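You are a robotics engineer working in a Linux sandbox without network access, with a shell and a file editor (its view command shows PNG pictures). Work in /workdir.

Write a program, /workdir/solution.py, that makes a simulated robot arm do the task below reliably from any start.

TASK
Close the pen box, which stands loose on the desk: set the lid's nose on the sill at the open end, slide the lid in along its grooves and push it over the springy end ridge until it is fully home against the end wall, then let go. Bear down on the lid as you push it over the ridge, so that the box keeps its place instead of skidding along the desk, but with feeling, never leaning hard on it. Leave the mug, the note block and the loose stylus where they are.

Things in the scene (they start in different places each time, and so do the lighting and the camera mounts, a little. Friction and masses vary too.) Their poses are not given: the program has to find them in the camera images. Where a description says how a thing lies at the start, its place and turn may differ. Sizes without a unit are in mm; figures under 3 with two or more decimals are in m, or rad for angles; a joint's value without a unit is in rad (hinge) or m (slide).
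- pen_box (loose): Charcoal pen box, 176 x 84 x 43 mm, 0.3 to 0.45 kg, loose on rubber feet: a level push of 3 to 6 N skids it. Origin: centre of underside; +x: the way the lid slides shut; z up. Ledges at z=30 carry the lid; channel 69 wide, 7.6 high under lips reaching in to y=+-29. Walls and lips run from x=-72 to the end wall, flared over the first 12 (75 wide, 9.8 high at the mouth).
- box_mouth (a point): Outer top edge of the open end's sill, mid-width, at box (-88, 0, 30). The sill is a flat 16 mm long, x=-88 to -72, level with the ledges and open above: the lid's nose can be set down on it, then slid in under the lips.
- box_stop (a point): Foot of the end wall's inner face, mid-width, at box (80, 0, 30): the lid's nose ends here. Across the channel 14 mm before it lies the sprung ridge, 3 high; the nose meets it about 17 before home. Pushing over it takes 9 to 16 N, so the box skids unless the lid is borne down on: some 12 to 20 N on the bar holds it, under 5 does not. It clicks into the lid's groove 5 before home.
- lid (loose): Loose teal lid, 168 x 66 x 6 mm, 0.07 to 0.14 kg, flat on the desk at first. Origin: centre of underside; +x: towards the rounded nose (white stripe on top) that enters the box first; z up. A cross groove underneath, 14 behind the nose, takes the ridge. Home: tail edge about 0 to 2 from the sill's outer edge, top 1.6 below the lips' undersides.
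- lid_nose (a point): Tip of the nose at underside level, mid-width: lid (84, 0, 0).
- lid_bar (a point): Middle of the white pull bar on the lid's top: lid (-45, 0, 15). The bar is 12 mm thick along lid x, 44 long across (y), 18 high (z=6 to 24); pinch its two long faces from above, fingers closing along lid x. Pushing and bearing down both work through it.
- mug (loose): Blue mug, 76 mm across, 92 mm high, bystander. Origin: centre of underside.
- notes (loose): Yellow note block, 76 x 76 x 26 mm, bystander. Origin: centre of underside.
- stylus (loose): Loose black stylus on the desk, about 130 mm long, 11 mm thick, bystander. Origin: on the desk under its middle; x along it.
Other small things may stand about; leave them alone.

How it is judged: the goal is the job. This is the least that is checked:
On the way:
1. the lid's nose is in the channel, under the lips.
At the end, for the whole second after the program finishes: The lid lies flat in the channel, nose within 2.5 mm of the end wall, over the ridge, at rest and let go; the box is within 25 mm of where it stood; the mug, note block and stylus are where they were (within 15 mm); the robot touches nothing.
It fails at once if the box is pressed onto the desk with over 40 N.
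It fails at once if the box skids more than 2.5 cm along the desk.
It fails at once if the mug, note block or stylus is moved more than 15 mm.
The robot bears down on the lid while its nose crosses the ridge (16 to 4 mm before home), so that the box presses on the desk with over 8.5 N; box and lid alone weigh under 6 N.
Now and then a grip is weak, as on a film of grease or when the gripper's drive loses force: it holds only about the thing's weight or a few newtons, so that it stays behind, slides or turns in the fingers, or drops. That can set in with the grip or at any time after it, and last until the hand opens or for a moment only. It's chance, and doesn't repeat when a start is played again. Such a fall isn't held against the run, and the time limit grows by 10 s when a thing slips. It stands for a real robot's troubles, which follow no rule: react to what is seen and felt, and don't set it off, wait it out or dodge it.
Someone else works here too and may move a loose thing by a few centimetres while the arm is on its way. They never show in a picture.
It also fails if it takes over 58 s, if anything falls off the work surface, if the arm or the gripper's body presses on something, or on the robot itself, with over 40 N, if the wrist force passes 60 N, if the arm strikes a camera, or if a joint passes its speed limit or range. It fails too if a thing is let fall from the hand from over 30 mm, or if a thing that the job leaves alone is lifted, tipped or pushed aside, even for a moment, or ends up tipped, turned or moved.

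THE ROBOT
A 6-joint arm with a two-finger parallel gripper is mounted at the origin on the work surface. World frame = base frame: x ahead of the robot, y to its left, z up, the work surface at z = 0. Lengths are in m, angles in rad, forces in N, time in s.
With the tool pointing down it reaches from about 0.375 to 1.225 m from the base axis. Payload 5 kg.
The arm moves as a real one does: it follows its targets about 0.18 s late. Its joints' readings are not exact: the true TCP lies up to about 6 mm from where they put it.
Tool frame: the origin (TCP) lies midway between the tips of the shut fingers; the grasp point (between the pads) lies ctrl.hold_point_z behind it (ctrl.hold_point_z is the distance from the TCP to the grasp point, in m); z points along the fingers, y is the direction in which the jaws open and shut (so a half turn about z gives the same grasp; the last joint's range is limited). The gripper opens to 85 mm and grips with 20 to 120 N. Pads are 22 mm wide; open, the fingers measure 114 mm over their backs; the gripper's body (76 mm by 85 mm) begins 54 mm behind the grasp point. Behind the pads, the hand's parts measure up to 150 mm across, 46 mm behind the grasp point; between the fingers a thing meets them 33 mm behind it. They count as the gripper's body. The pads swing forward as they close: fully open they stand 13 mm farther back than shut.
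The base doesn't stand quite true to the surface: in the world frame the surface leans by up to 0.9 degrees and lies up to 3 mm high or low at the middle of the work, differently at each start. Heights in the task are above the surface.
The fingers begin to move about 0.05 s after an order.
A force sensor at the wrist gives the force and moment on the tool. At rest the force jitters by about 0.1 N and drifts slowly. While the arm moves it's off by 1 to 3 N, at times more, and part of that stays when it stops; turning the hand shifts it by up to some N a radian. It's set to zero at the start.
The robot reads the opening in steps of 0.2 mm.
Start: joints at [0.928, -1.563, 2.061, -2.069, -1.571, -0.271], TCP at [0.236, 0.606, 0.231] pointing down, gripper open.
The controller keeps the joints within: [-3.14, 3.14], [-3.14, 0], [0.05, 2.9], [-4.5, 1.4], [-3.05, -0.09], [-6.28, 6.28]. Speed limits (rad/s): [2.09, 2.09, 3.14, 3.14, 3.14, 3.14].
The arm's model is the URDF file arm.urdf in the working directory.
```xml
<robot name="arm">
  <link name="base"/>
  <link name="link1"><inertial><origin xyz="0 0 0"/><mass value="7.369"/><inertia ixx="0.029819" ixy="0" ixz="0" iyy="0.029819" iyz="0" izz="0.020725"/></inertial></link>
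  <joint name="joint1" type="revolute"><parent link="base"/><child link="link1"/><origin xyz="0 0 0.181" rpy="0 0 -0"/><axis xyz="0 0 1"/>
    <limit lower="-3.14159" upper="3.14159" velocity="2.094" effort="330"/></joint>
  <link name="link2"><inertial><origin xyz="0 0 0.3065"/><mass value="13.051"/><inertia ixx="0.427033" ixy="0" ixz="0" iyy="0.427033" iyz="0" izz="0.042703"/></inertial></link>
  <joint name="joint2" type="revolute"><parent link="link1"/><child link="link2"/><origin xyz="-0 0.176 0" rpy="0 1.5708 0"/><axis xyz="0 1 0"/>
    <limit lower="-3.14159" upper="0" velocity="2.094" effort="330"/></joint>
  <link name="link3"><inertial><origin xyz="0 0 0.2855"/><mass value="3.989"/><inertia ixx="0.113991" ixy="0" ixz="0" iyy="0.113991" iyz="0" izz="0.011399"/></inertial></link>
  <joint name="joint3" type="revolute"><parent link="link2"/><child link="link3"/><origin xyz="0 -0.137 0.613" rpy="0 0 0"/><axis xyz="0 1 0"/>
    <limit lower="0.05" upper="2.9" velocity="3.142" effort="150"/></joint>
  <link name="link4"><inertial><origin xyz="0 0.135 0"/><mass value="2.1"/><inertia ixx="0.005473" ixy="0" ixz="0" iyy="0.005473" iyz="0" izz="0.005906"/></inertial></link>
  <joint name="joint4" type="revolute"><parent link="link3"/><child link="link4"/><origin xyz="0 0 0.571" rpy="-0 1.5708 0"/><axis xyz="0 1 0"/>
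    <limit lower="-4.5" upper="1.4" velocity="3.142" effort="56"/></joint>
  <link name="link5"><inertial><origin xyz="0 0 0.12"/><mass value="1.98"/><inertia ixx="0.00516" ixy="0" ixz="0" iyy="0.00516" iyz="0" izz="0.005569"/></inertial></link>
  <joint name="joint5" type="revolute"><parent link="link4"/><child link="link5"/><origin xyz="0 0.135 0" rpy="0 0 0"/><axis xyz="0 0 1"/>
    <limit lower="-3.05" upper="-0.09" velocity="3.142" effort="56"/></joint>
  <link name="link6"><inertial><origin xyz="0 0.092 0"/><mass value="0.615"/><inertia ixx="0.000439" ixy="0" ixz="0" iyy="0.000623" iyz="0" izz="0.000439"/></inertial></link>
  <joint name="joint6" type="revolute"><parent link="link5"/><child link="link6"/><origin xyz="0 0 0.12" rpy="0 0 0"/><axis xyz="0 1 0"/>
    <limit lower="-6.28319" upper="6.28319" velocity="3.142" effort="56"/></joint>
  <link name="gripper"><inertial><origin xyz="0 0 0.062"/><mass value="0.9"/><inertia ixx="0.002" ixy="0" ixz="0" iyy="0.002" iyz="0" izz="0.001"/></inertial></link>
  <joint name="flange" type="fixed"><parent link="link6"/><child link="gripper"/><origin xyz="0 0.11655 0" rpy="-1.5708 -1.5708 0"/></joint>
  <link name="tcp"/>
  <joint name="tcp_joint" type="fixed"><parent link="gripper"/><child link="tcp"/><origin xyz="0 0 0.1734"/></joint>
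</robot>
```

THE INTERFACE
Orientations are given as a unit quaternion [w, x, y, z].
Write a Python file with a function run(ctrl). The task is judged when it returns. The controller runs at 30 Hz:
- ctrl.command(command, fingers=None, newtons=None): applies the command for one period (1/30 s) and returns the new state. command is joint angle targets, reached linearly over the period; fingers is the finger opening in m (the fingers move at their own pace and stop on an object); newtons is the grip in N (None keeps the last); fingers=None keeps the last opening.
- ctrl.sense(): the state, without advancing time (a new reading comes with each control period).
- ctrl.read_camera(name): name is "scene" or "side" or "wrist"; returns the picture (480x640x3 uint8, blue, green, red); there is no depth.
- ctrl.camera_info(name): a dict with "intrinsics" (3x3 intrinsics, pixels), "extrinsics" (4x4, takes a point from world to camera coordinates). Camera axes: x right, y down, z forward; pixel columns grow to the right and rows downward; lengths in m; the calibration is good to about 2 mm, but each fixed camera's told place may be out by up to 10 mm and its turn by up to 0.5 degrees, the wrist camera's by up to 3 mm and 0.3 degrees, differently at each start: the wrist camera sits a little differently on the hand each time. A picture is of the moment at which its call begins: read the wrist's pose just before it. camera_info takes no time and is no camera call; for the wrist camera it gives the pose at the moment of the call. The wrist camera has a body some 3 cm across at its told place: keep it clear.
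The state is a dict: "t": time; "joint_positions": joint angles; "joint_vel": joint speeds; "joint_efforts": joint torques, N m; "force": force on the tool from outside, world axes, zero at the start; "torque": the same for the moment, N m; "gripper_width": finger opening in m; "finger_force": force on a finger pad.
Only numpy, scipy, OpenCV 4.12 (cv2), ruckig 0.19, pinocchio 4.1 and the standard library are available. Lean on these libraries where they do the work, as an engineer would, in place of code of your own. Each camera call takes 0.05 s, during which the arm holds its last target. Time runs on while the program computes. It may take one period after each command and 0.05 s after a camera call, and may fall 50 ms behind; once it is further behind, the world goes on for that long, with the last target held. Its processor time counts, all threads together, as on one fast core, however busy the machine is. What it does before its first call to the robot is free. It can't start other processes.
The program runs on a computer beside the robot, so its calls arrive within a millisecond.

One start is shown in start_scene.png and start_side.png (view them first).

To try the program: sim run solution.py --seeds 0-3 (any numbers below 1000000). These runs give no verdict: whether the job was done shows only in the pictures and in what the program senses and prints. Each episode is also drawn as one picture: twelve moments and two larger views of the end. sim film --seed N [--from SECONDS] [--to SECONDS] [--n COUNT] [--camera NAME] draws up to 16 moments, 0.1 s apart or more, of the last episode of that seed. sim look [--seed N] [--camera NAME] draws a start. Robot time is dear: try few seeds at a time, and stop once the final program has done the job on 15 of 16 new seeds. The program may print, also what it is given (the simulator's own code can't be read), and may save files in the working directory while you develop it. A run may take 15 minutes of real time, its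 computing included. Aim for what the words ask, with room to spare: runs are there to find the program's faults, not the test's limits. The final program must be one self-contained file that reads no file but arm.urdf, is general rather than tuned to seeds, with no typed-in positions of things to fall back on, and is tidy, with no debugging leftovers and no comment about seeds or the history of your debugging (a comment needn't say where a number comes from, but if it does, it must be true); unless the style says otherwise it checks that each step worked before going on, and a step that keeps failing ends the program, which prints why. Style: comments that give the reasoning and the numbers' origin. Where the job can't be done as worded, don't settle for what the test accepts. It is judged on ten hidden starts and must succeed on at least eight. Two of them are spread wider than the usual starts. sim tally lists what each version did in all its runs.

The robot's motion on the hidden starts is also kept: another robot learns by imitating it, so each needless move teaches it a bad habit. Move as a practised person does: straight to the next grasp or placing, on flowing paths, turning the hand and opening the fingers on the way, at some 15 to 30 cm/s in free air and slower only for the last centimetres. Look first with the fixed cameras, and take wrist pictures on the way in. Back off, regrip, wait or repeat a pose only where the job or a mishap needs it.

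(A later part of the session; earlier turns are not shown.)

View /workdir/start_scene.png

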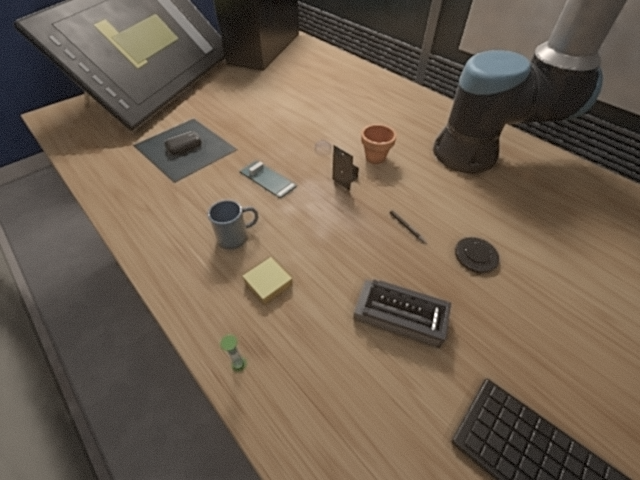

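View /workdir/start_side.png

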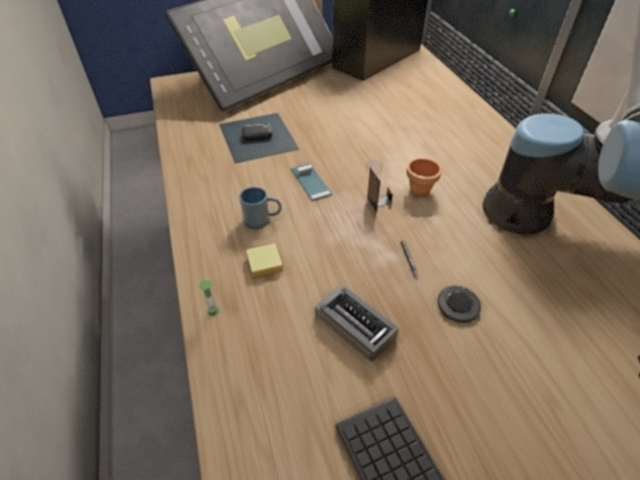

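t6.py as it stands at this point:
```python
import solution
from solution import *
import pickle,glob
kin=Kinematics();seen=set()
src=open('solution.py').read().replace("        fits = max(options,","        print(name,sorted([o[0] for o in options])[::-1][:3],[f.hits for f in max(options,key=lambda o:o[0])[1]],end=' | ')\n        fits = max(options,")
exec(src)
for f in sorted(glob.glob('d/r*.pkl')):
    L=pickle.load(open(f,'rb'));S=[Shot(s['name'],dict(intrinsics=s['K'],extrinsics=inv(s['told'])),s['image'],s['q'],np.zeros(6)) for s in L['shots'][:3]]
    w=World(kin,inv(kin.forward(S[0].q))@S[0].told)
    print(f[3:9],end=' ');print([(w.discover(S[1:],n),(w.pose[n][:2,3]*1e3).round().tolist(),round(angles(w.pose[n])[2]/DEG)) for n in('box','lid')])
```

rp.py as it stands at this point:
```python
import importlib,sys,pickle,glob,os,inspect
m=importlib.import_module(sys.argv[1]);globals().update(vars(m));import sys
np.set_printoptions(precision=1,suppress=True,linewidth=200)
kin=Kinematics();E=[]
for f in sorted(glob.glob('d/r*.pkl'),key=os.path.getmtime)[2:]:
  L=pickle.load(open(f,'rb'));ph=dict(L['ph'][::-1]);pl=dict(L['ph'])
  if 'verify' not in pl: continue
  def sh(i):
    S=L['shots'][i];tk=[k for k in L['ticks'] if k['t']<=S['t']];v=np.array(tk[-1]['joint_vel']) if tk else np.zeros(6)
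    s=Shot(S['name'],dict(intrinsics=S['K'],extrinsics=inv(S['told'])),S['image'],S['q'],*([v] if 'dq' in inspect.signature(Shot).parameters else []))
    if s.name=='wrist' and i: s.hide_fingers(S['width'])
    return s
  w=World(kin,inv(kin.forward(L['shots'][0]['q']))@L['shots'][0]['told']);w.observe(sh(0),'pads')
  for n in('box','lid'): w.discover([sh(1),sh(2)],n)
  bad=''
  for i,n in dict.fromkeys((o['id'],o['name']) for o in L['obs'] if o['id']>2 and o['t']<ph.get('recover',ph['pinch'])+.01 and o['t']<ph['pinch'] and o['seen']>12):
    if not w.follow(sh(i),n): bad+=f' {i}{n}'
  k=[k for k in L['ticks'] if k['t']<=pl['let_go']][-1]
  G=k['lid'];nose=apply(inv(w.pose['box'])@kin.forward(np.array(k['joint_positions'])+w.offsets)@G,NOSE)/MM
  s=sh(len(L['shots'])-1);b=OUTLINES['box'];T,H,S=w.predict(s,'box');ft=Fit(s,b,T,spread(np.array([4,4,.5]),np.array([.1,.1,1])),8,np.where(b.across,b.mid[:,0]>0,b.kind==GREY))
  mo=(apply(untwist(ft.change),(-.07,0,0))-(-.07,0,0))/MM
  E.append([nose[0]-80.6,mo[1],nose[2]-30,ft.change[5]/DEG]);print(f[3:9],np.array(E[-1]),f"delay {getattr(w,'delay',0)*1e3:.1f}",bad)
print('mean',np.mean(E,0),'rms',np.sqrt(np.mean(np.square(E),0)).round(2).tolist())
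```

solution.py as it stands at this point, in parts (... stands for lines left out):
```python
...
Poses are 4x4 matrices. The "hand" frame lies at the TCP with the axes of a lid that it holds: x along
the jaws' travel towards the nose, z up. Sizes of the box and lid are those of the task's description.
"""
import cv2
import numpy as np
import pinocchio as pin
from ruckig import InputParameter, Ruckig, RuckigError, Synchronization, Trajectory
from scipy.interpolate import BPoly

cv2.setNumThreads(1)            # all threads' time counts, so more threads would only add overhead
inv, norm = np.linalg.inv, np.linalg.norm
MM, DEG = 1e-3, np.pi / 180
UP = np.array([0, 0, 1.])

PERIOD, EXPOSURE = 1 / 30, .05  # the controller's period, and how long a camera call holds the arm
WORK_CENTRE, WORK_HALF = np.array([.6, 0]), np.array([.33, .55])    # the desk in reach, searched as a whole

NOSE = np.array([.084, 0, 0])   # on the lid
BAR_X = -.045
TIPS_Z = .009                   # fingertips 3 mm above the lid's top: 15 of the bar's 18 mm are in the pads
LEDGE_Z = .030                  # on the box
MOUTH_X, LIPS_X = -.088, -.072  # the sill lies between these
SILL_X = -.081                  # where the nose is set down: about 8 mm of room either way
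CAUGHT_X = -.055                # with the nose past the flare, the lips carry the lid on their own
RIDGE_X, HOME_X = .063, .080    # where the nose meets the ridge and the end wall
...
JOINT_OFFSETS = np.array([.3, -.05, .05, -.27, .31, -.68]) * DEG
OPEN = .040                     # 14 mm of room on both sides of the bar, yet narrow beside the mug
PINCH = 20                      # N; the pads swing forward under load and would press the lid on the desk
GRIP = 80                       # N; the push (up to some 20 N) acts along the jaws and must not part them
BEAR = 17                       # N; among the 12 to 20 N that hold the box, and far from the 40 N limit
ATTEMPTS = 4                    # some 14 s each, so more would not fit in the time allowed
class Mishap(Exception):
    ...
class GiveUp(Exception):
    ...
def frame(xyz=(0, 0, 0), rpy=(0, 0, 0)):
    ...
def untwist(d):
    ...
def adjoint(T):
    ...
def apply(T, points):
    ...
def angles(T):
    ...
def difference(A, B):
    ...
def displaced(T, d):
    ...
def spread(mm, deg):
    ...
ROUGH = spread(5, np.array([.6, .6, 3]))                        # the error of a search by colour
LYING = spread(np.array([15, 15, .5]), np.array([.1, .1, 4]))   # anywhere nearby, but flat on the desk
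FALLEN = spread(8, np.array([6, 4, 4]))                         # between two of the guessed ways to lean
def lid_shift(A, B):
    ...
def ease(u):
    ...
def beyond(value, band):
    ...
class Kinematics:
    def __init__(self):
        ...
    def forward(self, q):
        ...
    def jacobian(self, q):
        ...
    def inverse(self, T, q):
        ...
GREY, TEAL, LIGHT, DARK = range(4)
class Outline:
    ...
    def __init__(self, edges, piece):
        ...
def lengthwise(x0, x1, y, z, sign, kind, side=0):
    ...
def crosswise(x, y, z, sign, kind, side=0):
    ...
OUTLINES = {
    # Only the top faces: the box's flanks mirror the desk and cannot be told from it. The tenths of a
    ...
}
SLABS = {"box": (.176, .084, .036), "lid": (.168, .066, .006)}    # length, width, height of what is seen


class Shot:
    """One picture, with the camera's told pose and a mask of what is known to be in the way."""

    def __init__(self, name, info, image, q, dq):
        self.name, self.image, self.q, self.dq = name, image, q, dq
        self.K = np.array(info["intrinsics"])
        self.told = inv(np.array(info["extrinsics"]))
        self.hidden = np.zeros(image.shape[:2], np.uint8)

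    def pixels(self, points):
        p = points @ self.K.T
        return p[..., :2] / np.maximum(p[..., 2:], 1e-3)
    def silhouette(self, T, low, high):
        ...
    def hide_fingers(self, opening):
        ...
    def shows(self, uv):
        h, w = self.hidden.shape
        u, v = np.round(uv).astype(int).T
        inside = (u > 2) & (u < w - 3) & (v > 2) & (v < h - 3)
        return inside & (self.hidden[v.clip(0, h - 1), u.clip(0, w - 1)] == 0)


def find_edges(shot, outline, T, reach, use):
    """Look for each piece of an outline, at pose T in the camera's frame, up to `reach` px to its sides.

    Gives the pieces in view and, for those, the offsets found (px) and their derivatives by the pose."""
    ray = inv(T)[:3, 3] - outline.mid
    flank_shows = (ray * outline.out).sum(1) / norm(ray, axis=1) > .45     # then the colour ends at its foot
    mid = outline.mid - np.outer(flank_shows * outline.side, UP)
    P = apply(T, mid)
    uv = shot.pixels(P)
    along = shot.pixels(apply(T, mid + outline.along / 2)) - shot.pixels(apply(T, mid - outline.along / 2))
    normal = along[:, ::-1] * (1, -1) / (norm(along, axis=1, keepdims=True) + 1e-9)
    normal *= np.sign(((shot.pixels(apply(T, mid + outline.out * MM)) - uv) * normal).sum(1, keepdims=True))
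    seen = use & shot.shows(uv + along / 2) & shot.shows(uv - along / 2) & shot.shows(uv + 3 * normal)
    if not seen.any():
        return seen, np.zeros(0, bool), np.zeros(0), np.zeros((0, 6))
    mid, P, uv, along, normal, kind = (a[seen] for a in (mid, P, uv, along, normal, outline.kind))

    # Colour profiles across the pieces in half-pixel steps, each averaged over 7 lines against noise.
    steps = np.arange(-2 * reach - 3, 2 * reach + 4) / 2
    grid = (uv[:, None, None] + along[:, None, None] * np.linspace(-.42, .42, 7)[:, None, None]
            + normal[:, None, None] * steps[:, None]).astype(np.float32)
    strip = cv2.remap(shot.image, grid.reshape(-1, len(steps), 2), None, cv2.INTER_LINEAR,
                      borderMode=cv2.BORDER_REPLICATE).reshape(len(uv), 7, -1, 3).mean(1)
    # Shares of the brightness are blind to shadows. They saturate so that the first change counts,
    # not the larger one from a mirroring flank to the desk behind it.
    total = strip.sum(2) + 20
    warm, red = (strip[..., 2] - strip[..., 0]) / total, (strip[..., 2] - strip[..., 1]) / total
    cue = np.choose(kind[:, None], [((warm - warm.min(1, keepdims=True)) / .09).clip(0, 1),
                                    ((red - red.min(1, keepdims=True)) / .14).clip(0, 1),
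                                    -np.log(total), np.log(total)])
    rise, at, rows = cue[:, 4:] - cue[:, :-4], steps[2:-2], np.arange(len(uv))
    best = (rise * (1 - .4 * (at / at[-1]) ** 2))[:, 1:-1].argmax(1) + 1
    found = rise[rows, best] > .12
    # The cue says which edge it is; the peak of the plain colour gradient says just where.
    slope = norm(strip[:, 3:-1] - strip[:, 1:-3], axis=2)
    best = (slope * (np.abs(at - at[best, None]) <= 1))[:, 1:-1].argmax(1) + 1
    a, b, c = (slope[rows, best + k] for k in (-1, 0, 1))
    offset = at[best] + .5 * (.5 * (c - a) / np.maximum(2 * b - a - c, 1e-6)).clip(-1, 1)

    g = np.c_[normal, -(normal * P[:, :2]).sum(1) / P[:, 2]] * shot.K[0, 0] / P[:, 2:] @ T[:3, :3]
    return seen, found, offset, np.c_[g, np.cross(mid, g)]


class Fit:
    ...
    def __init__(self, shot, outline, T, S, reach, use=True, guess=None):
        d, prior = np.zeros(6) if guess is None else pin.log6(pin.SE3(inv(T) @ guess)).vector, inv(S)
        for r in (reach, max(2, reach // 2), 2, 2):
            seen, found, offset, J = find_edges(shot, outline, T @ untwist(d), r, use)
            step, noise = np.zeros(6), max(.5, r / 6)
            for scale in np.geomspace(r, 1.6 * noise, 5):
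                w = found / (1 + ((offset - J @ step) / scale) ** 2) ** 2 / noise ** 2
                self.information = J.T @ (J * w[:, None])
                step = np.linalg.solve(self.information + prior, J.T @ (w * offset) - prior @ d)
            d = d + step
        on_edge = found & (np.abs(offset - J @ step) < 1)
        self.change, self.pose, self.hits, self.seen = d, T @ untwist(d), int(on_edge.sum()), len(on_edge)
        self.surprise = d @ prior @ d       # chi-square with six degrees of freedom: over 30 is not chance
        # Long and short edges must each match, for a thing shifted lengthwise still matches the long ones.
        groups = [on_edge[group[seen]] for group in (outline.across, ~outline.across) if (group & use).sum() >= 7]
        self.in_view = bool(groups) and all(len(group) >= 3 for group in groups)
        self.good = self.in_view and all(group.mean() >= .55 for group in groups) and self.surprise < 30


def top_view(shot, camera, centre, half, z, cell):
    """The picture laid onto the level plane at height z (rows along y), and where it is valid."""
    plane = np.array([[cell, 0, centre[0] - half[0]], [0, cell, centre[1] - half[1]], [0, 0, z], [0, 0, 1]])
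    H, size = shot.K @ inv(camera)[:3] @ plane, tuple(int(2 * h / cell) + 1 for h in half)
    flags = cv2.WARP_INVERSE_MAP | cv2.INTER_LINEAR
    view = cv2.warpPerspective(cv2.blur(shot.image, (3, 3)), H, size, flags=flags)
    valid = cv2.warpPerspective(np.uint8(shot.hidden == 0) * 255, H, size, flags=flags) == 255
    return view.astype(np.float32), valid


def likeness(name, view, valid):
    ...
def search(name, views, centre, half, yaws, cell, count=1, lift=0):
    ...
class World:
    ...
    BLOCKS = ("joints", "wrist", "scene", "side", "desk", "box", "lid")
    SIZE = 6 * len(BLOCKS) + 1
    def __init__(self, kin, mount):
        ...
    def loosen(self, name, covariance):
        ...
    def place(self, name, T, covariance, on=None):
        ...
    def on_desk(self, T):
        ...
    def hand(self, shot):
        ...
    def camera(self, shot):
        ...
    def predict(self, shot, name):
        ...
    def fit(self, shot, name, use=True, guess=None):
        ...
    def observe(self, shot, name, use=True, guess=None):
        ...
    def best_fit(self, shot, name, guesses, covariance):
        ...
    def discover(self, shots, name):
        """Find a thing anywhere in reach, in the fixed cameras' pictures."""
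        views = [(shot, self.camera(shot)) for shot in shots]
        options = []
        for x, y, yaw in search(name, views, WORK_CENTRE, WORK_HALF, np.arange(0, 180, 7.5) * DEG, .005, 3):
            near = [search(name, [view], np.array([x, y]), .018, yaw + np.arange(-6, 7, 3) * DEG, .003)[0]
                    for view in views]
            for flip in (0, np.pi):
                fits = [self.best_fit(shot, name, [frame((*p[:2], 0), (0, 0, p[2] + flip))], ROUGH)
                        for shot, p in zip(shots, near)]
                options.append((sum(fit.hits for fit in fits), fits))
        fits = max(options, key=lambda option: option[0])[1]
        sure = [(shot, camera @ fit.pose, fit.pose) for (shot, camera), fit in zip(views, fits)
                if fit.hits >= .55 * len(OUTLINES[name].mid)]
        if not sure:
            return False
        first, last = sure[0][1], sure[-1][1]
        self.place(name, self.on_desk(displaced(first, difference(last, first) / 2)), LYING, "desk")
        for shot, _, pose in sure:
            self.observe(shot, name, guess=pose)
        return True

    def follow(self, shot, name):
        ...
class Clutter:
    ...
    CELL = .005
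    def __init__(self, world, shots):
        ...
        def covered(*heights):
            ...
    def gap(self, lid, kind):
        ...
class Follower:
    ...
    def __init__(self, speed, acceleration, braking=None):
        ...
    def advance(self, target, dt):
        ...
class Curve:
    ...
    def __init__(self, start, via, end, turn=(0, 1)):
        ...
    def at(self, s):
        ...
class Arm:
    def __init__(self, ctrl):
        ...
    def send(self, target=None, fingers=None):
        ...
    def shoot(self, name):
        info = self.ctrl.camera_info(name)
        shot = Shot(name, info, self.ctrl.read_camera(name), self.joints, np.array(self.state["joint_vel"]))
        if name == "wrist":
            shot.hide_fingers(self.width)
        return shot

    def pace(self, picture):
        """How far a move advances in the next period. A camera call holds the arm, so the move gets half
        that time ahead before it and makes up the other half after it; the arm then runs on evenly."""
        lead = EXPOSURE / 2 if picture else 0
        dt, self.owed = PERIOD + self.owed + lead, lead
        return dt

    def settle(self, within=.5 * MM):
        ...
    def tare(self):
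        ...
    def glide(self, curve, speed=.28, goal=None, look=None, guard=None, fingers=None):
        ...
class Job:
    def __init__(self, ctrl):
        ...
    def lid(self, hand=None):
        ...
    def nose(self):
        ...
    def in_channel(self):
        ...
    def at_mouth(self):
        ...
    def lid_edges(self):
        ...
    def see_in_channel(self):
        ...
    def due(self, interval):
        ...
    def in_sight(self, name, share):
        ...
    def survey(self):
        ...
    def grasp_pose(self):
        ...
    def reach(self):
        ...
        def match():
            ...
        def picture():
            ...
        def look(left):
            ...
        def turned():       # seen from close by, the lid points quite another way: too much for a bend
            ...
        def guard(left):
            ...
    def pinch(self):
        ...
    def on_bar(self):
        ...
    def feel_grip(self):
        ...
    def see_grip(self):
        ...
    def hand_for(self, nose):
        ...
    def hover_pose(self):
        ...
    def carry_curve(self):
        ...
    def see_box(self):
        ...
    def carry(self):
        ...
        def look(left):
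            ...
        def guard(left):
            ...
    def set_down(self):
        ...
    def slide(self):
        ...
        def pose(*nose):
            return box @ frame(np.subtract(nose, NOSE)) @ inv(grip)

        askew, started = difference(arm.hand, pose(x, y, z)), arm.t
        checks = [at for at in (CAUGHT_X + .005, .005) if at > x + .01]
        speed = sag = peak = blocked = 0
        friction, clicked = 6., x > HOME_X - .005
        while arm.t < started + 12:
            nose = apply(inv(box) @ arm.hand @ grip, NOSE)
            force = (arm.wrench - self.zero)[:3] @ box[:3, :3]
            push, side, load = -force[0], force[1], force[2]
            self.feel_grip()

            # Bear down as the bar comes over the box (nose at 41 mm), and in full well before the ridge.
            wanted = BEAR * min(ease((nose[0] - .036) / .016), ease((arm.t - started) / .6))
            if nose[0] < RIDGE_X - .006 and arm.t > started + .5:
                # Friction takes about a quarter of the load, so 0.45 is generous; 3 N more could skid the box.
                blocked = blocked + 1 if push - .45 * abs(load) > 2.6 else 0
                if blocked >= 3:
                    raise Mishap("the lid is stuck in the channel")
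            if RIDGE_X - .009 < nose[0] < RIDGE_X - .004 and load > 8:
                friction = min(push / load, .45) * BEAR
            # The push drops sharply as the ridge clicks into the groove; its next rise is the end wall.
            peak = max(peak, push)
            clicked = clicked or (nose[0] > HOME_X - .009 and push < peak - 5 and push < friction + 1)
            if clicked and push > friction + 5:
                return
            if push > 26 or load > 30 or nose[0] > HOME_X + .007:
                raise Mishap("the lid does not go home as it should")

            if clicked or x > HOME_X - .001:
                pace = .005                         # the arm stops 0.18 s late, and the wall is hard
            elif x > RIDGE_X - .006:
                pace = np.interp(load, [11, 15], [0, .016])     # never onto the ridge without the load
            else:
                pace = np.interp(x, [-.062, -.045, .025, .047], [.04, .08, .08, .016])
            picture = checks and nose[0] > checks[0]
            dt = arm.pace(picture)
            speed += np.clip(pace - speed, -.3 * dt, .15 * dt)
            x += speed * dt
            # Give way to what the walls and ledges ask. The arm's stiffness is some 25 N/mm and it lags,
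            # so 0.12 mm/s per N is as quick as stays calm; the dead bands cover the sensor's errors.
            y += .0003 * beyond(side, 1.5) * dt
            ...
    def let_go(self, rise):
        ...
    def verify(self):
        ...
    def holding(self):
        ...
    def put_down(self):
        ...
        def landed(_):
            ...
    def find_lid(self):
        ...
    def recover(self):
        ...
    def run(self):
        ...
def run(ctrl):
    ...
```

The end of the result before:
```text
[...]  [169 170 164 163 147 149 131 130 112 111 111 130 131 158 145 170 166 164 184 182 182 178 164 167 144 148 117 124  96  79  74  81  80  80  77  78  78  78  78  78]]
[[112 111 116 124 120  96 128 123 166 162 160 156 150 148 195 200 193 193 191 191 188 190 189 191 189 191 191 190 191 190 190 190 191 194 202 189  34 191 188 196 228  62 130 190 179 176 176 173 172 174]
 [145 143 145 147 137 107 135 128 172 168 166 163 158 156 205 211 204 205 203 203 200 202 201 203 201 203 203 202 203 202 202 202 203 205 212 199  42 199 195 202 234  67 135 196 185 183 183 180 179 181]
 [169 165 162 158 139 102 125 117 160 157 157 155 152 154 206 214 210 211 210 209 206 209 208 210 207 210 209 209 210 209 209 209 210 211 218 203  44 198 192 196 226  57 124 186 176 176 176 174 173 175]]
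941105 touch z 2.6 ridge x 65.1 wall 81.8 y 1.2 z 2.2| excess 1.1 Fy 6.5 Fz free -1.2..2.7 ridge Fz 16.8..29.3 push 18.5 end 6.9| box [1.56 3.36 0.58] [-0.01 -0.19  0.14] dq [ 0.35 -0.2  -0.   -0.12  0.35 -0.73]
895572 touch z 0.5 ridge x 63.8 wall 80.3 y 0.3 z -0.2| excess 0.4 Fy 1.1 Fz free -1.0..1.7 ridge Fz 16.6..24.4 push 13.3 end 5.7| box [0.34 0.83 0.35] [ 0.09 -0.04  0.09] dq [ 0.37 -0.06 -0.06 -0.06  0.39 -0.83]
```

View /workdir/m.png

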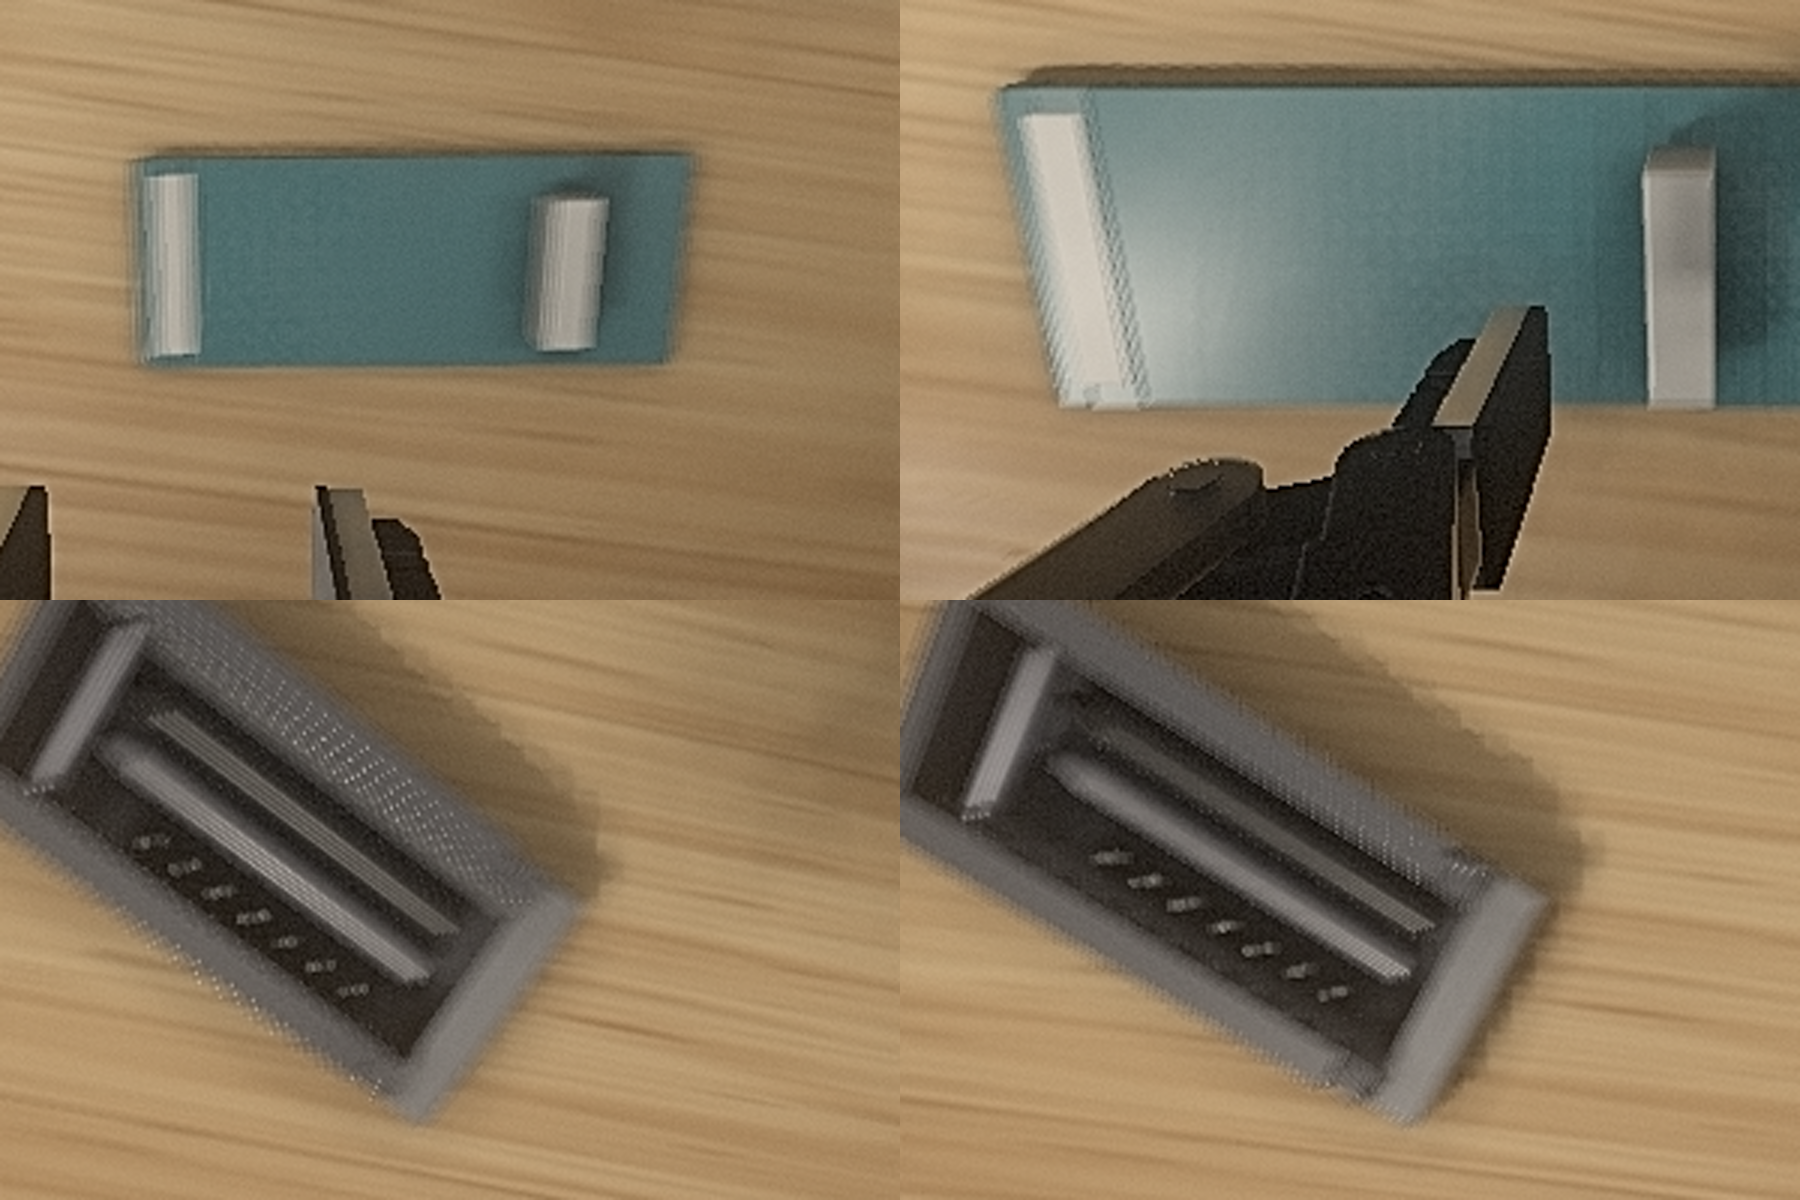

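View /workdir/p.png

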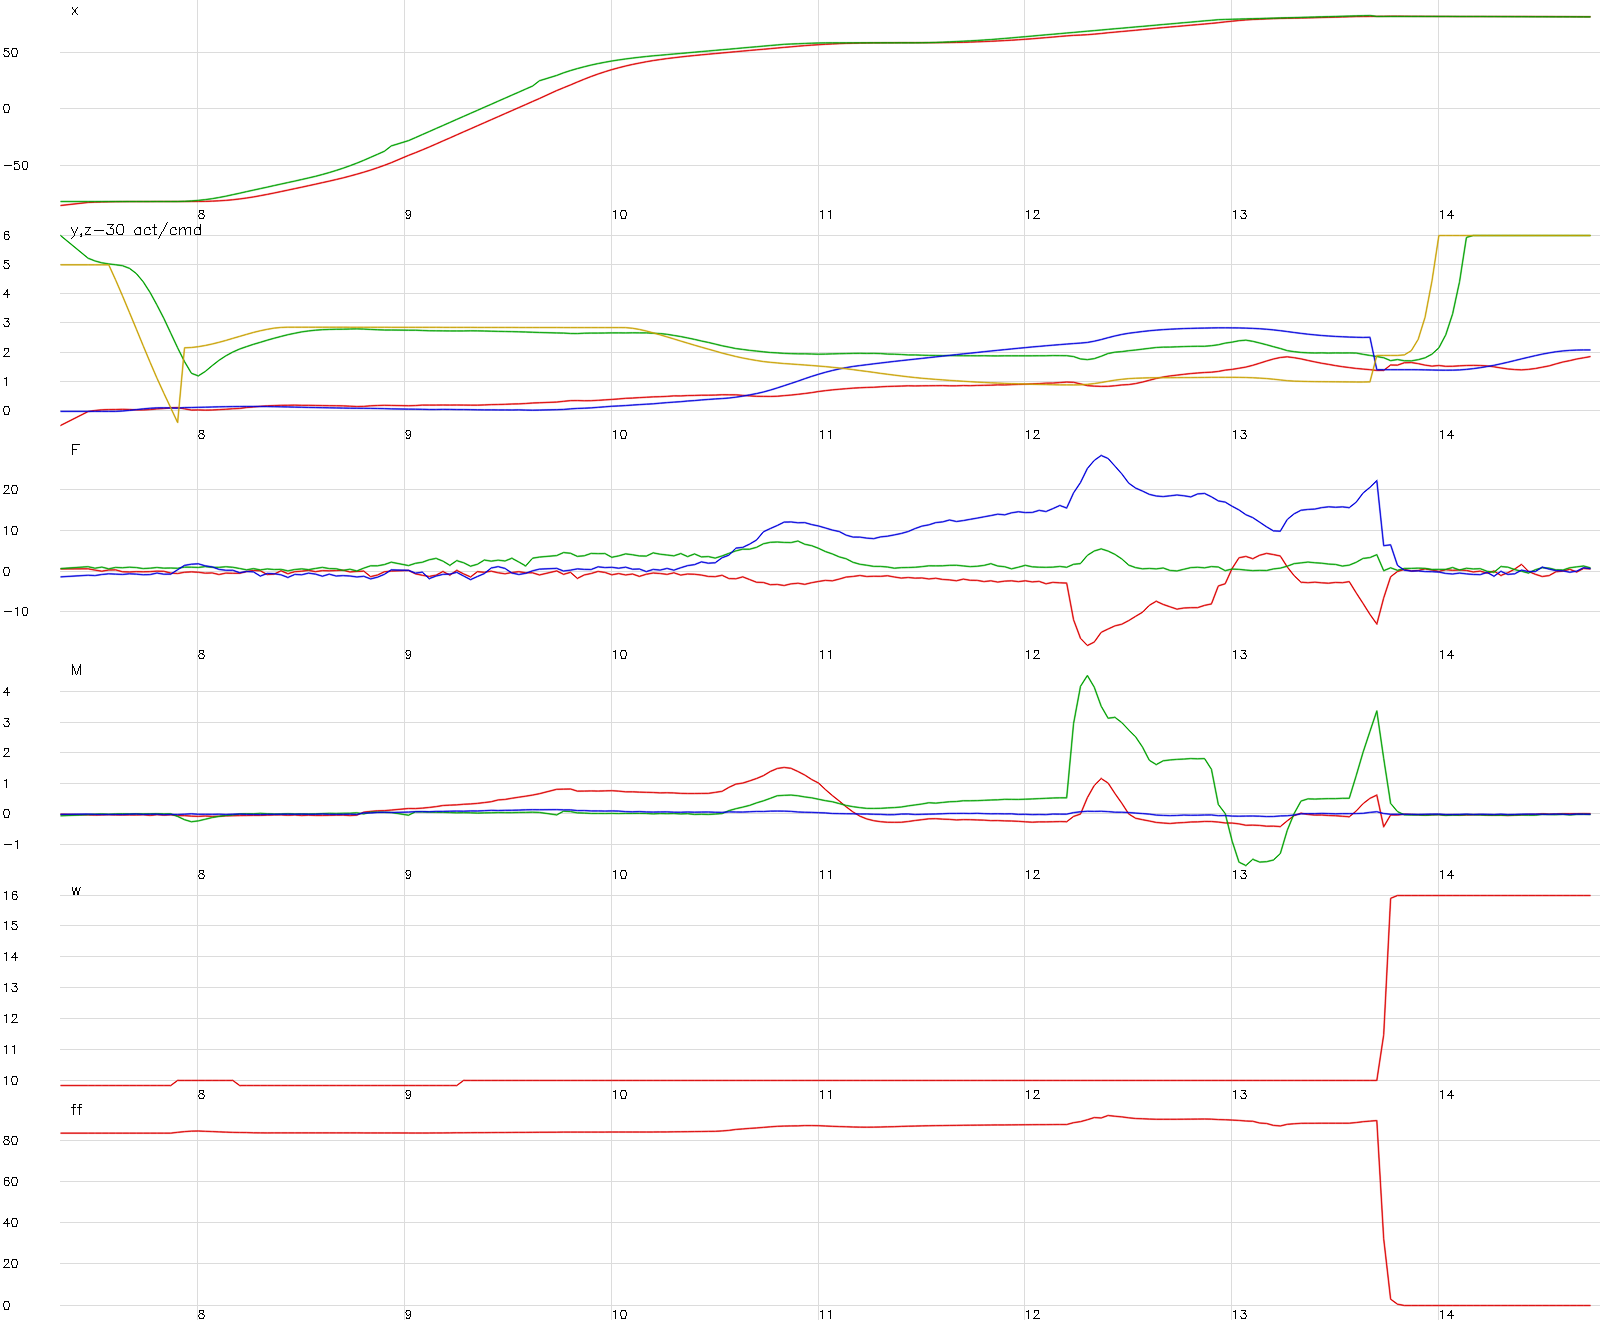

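```bash
cd /workdir; cp solution.py old.py; python - <<'EOF'
exec(open('edlib.py').read())
rep("from scipy.interpolate import BPoly\n","from scipy.interpolate import BPoly\nfrom scipy.ndimage import median_filter\n")
rep("PERIOD, EXPOSURE = ","PERIOD, CAMERA_CALL = ");rep("lead = EXPOSURE / 2","lead = CAMERA_CALL / 2")
rep("# the controller's period, and how long a camera call holds the arm","# the controller's period, and how long a camera call holds the arm\nEXPOSURE = .025                 # s; about what the wrist pictures' blur shows in dim light")
rep('''    def __init__(self, name, info, image, q, dq):
        self.name, self.image, self.q, self.dq = name, image, q, dq
''','''    def __init__(self, name, info, image, q, dq):
        self.name, self.image, self.q, self.dq = name, image, q, dq
        self.sweep = np.zeros(6)        # the camera's own motion during the exposure, as a twist
''')
between("def find_edges","class Fit",'''def find_edges(shot, outline, T, reach, use, sweep):
    """Look for each piece of an outline, at pose T in the camera's frame, up to `reach` px to its sides.

    Gives the pieces in view and, for those, whether an edge was found, its offset and its blur (px), and
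    the offset's derivative by the pose. `sweep` is the camera's motion past the thing in the exposure."""
    ray = inv(T)[:3, 3] - outline.mid
    flank_shows = (ray * outline.out).sum(1) / norm(ray, axis=1) > .45     # then the colour ends at its foot
    mid = outline.mid - np.outer(flank_shows * outline.side, UP)
    P = apply(T, mid)
    uv = shot.pixels(P)
    along = shot.pixels(apply(T, mid + outline.along / 2)) - shot.pixels(apply(T, mid - outline.along / 2))
    normal = along[:, ::-1] * (1, -1) / (norm(along, axis=1, keepdims=True) + 1e-9)
    normal *= np.sign(((shot.pixels(apply(T, mid + outline.out * MM)) - uv) * normal).sum(1, keepdims=True))
    seen = use & shot.shows(uv + along / 2) & shot.shows(uv - along / 2) & shot.shows(uv + 3 * normal)
    if not seen.any():
        return seen, np.zeros(0, bool), np.zeros(0), np.zeros(0), np.zeros((0, 6))
    mid, P, uv, along, normal, kind = (a[seen] for a in (mid, P, uv, along, normal, outline.kind))
    g = np.c_[normal, -(normal * P[:, :2]).sum(1) / P[:, 2]] * shot.K[0, 0] / P[:, 2:] @ T[:3, :3]
    J = np.c_[g, np.cross(mid, g)]
    blur = np.minimum(np.abs(J @ adjoint(inv(T)) @ sweep), 9)

    # Colour profiles across the pieces in half-pixel steps, each averaged over 7 lines against noise.
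    # The median wipes out the hairline seams that run beside some edges.
    half = 2 * reach + 3 + int(2 * blur.max())
    steps = np.arange(-half, half + 1) / 2
    grid = (uv[:, None, None] + along[:, None, None] * np.linspace(-.42, .42, 7)[:, None, None]
            + normal[:, None, None] * steps[:, None]).astype(np.float32)
    strip = cv2.remap(shot.image, grid.reshape(-1, len(steps), 2), None, cv2.INTER_LINEAR,
                      borderMode=cv2.BORDER_REPLICATE).reshape(len(uv), 7, -1, 3).mean(1)
    strip = median_filter(strip, (1, MED, 1), mode="nearest")
    # A blurred edge is a row of ghost edges; smoothing as wide as the blur makes one of them, at its middle.
    kernel = np.exp(-.5 * ((steps[:, None] - steps) / (.2 + SIG * blur)[:, None, None]) ** 2)
    strip = kernel / kernel.sum(2, keepdims=True) @ strip
    # Shares of the brightness are blind to shadows. They saturate so that the first change counts,
    # not the larger one from a mirroring flank to the desk behind it.
    total = strip.sum(2) + 20
    warm, red = (strip[..., 2] - strip[..., 0]) / total, (strip[..., 2] - strip[..., 1]) / total
    cue = np.choose(kind[:, None], [((warm - warm.min(1, keepdims=True)) / .09).clip(0, 1),
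                                    ((red - red.min(1, keepdims=True)) / .14).clip(0, 1),
                                    -np.log(total), np.log(total)])
    rise, at, rows = cue[:, 4:] - cue[:, :-4], steps[2:-2], np.arange(len(uv))
    far = np.abs(at) / (reach + .5 + blur[:, None] / 3)
    best = (rise * (1 - .4 * far ** 2) * (far <= 1))[:, 1:-1].argmax(1) + 1
    found = rise[rows, best] > .12 / (1 + blur / 4)
    # The cue says which edge it is; the peak of the plain colour gradient says just where.
    slope = norm(strip[:, 3:-1] - strip[:, 1:-3], axis=2)
    best = (slope * (np.abs(at - at[best, None]) <= 1 + blur[:, None] / 3))[:, 1:-1].argmax(1) + 1
    a, b, c = (slope[rows, best + k] for k in (-1, 0, 1))
    return seen, found, at[best] + .5 * (.5 * (c - a) / np.maximum(2 * b - a - c, 1e-6)).clip(-1, 1), blur, J


MED, SIG = 7, .3
''')
rep("seen, found, offset, J = find_edges(shot, outline, T @ untwist(d), r, use)","seen, found, offset, blur, J = find_edges(shot, outline, T @ untwist(d), r, use, shot.sweep)")
rep('''            step, noise = np.zeros(6), max(.5, r / 6)
            for scale in np.geomspace(r, 1.6 * noise, 5):
                w = found / (1 + ((offset - J @ step) / scale) ** 2) ** 2 / noise ** 2
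''','''            step, noise, slack = np.zeros(6), max(.5, r / 6), 1 + blur / 10
            for scale in np.geomspace(r, 1.6 * noise, 5):
                w = found / (1 + ((offset - J @ step) / (scale * slack)) ** 2) ** 2 / (noise * slack) ** 2
''')
rep("(np.abs(offset - J @ step) < 1)","(np.abs(offset - J @ step) < slack)")
rep('''            shot.hide_fingers(self.width)
''','''            shot.hide_fingers(self.width)
            if not self.world.held:                 # a held lid moves with the camera and stays sharp
                shot.sweep = adjoint(inv(self.world.mount)) @ self.kin.jacobian(shot.q) @ shot.dq * EXPOSURE
''')
rep('''                options.append((sum(fit.hits for fit in fits), fits))
''','''                score = sum(fit.hits for fit in fits)
                if name == "lid":       # from afar its outline is nearly the same both ways; the white bar is not
                    score += 10 * sum(bar_shows(shot, fit.pose) for shot, fit in zip(shots, fits))
                options.append((score, fits))
''')
rep('''def top_view(''','''def bar_shows(shot, T):
    """Whether the lid, at pose T in the camera's frame, is whiter at its bar than at the other end."""
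    x, y = np.mgrid[-.006:.007:.002, -.015:.016:.005]

    def whiteness(at):
        u, v = np.round(shot.pixels(apply(T, np.stack([x + at, y, np.full_like(x, .02)], 2)))).astype(int).T
        return shot.image[v.clip(0, 479), u.clip(0, 639), 2].mean()     # teal has little red in it

    return whiteness(BAR_X) > whiteness(-BAR_X)


def top_view(''')
rep("y += .0003 * beyond(side, 1.5) * dt","y += .0008 * beyond(side, 1.2) * dt")
save()
r=open('rp.py').read()
r=r.replace("    return s\n","    if s.name=='wrist' and hasattr(s,'sweep'): s.sweep=adjoint(inv(mount))@kin.jacobian(s.q)@s.dq*EXPOSURE\n    return s\n").replace("  w=World(kin,inv(kin.forward(L['shots'][0]['q']))@L['shots'][0]['told']);","  mount=inv(kin.forward(L['shots'][0]['q']))@L['shots'][0]['told'];w=World(kin,mount);")
r=r.replace("np.set_printoptions","if len(sys.argv)>2: m.MED,m.SIG=int(sys.argv[2]),float(sys.argv[3])\nnp.set_printoptions")
r=r.replace("  k=[k for k in L['ticks'] if k['t']<=pl['let_go']][-1]\n  G=k['lid'];","""  k=[k for k in L['ticks'] if k['t']<=pl['let_go']][-1]
  lz=w.pose['lid'].copy();k0=[k for k in L['ticks'] if k['held']][0];h=kin.forward(np.array(k0['joint_positions'])+w.offsets)
  G=k['lid'];hi=[o['id'] for o in L['obs'] if o['name']=='lid' and o['held'] and o['t']>=pl['carry']]
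  w.held=True;w.place('lid',frame((.045,G[1,3],G[2,3])),spread(np.array([.3,1.5,1.5]),np.array([.3,.2,.2])))
  for i in hi[:-2]:
    s=sh(i);s.sweep=np.zeros(6);w.loosen('lid',spread(np.array([.05,.15,.15]),np.array([.1,.03,.03])))
    if not w.observe(s,'lid'): bad+=f' h{i}'
  G=w.pose['lid'];""")
open('rp.py','w').write(r)
EOF
python rp.py old | tail -4; for a in "7 .3" "5 .3" "1 .3" "7 .2" "7 .4" "9 .3"; do echo $a; python rp.py solution $a | tail -1; done;  python rp.py solution; python t6.py
```

```text
911126 [ 0.9  0.8 -0.3 -0. ] delay 0.1 
941105 [1.3 2.3 3.2 0.4] delay 9.5  12lid
895572 [-0.5  0.5 -0.1 -0. ] delay -0.3 
mean [0.2 0.7 0.6 0. ] rms [0.67, 1.0, 1.53, 0.15]
7 .3
mean [ 0.2  0.5 -0.2  0. ] rms [1.08, 0.75, 1.34, 0.18]
5 .3
mean [ 0.   0.5 -0.1 -0. ] rms [0.83, 0.71, 1.41, 0.19]
1 .3
mean [ 0.1  0.4 -0.2 -0. ] rms [0.76, 0.71, 1.36, 0.19]
7 .2
mean [ 0.1  0.4  0.  -0. ] rms [1.01, 0.69, 1.39, 0.18]
7 .4
mean [-0.1  0.5  0.1  0. ] rms [0.83, 0.71, 1.28, 0.2]
9 .3
mean [ 0.1  0.6 -0.  -0. ] rms [0.84, 0.82, 1.43, 0.2]
918210 [0.4 0.5 0.4 0.2] delay 2.8  3box
910949 [-1.2  1.8  2.2  0.2] delay 1.9 
912875 [-0.8 -0.4  0.4  0. ] delay 3.0 
889176 [-0.5  0.2 -0.6 -0.2] delay 3.0 
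914404 [-0.6  0.  -1.3 -0. ] delay 7.5 
940295 [ 1.   0.6  2.2 -0.1] delay 3.3 
900927 [ 0.7  0.1 -1.6  0.1] delay -1.6 
931711 [ 0.8  0.2 -1.8  0.2] delay 2.1 
913010 [-1.2  0.3  0.3 -0. ] delay 2.6 
892630 [2.1 1.5 0.1 0. ] delay 2.6 
915525 [ 0.2  1.  -1.1 -0.2] delay -0.2 
901418 [2.7 1.  0.2 0.2] delay 6.4  4box 5box
923430 [-0.2  0.3 -0.1 -0.2] delay 0.8 
911126 [ 0.7  0.5 -1.   0. ] delay 0.9 
941105 [-0.4  0.3  1.5  0.2] delay 11.5  5box
895572 [ 0.  -0.1 -2.5 -0.4] delay -0.8 
mean [ 0.2  0.5 -0.2  0. ] rms [1.08, 0.75, 1.34, 0.18]
889176 box [91, 59, 44] [43, 48] | lid [np.int64(87), np.int64(52), np.int64(50)] [34, 33] | [(True, [545.0, 223.0], 77), (True, [504.0, -138.0], 112)]
892630 box [114, 93, 43] [60, 54] | lid [np.int64(88), np.int64(56), np.int64(54)] [34, 34] | [(True, [467.0, 171.0], 72), (True, [469.0, -155.0], 88)]
895572 box [118, 97, 27] [59, 59] | lid [np.int64(87), np.int64(61), np.int64(54)] [34, 33] | [(True, [458.0, 165.0], 104), (True, [523.0, -338.0], 81)]
900927 box [114, 93, 38] [61, 53] | lid [np.int64(83), np.int64(56), np.int64(54)] [33, 30] | [(True, [485.0, 261.0], 89), (True, [535.0, -228.0], 79)]
901418 box [91, 80, 23] [45, 46] | lid [np.int64(86), np.int64(53), np.int64(52)] [33, 33] | [(True, [581.0, 185.0], 76), (True, [519.0, -262.0], 80)]
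902776 box [107, 98, 28] [54, 53] | lid [np.int64(87), np.int64(55), np.int64(54)] [34, 33] | [(True, [556.0, 178.0], 74), (True, [617.0, -132.0], 111)]
910949 box [93, 78, 38] [44, 49] | lid [np.int64(87), np.int64(56), np.int64(53)] [32, 35] | [(True, [471.0, 179.0], 108), (True, [441.0, -215.0], 75)]
911126 box [114, 98, 22] [57, 57] | lid [np.int64(87), np.int64(55), np.int64(51)] [34, 33] | [(True, [497.0, 232.0], 78), (True, [458.0, -208.0], 85)]
912875 box [109, 91, 54] [57, 52] | lid [np.int64(85), np.int64(53), np.int64(50)] [31, 34] | [(True, [532.0, 177.0], 85), (True, [537.0, -178.0], 79)]
913010 box [105, 89, 30] [59, 46] | lid [np.int64(86), np.int64(55), np.int64(47)] [34, 32] | [(True, [588.0, 119.0], 70), (True, [507.0, -258.0], 101)]
914404 box [114, 101, 21] [59, 55] | lid [np.int64(88), np.int64(60), np.int64(51)] [34, 34] | [(True, [512.0, 151.0], 104), (True, [578.0, -172.0], 120)]
915525 box [119, 92, 33] [60, 59] | lid [np.int64(88), np.int64(55), np.int64(53)] [34, 34] | [(True, [505.0, 220.0], 117), (True, [509.0, -184.0], 95)]
915666 box [116, 96, 38] [59, 57] | lid [np.int64(89), np.int64(58), np.int64(51)] [33, 36] | [(True, [595.0, 225.0], 97), (True, [519.0, -277.0], 78)]
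918210 box [115, 86, 29] [61, 54] | lid [np.int64(91), np.int64(56), np.int64(51)] [35, 36] | [(True, [476.0, 134.0], 84), (True, [542.0, -176.0], 67)]
923430 box [117, 94, 43] [61, 56] | lid [np.int64(81), np.int64(52), np.int64(49)] [27, 34] | [(True, [525.0, 180.0], 82), (True, [538.0, -203.0], 80)]
931711 box [108, 94, 36] [57, 51] | lid [np.int64(85), np.int64(53), np.int64(52)] [33, 32] | [(True, [510.0, 181.0], 83), (True, [428.0, -175.0], 80)]
940295 box [122, 95, 47] [61, 61] | lid [np.int64(83), np.int64(51), np.int64(48)] [28, 35] | [(True, [518.0, 235.0], 96), (True, [557.0, -273.0], 87)]
941105 box [106, 92, 38] [59, 47] | lid [np.int64(86), np.int64(63), np.int64(56)] [31, 35] | [(True, [575.0, 140.0], 66), (True, [571.0, -241.0], 97)]
```

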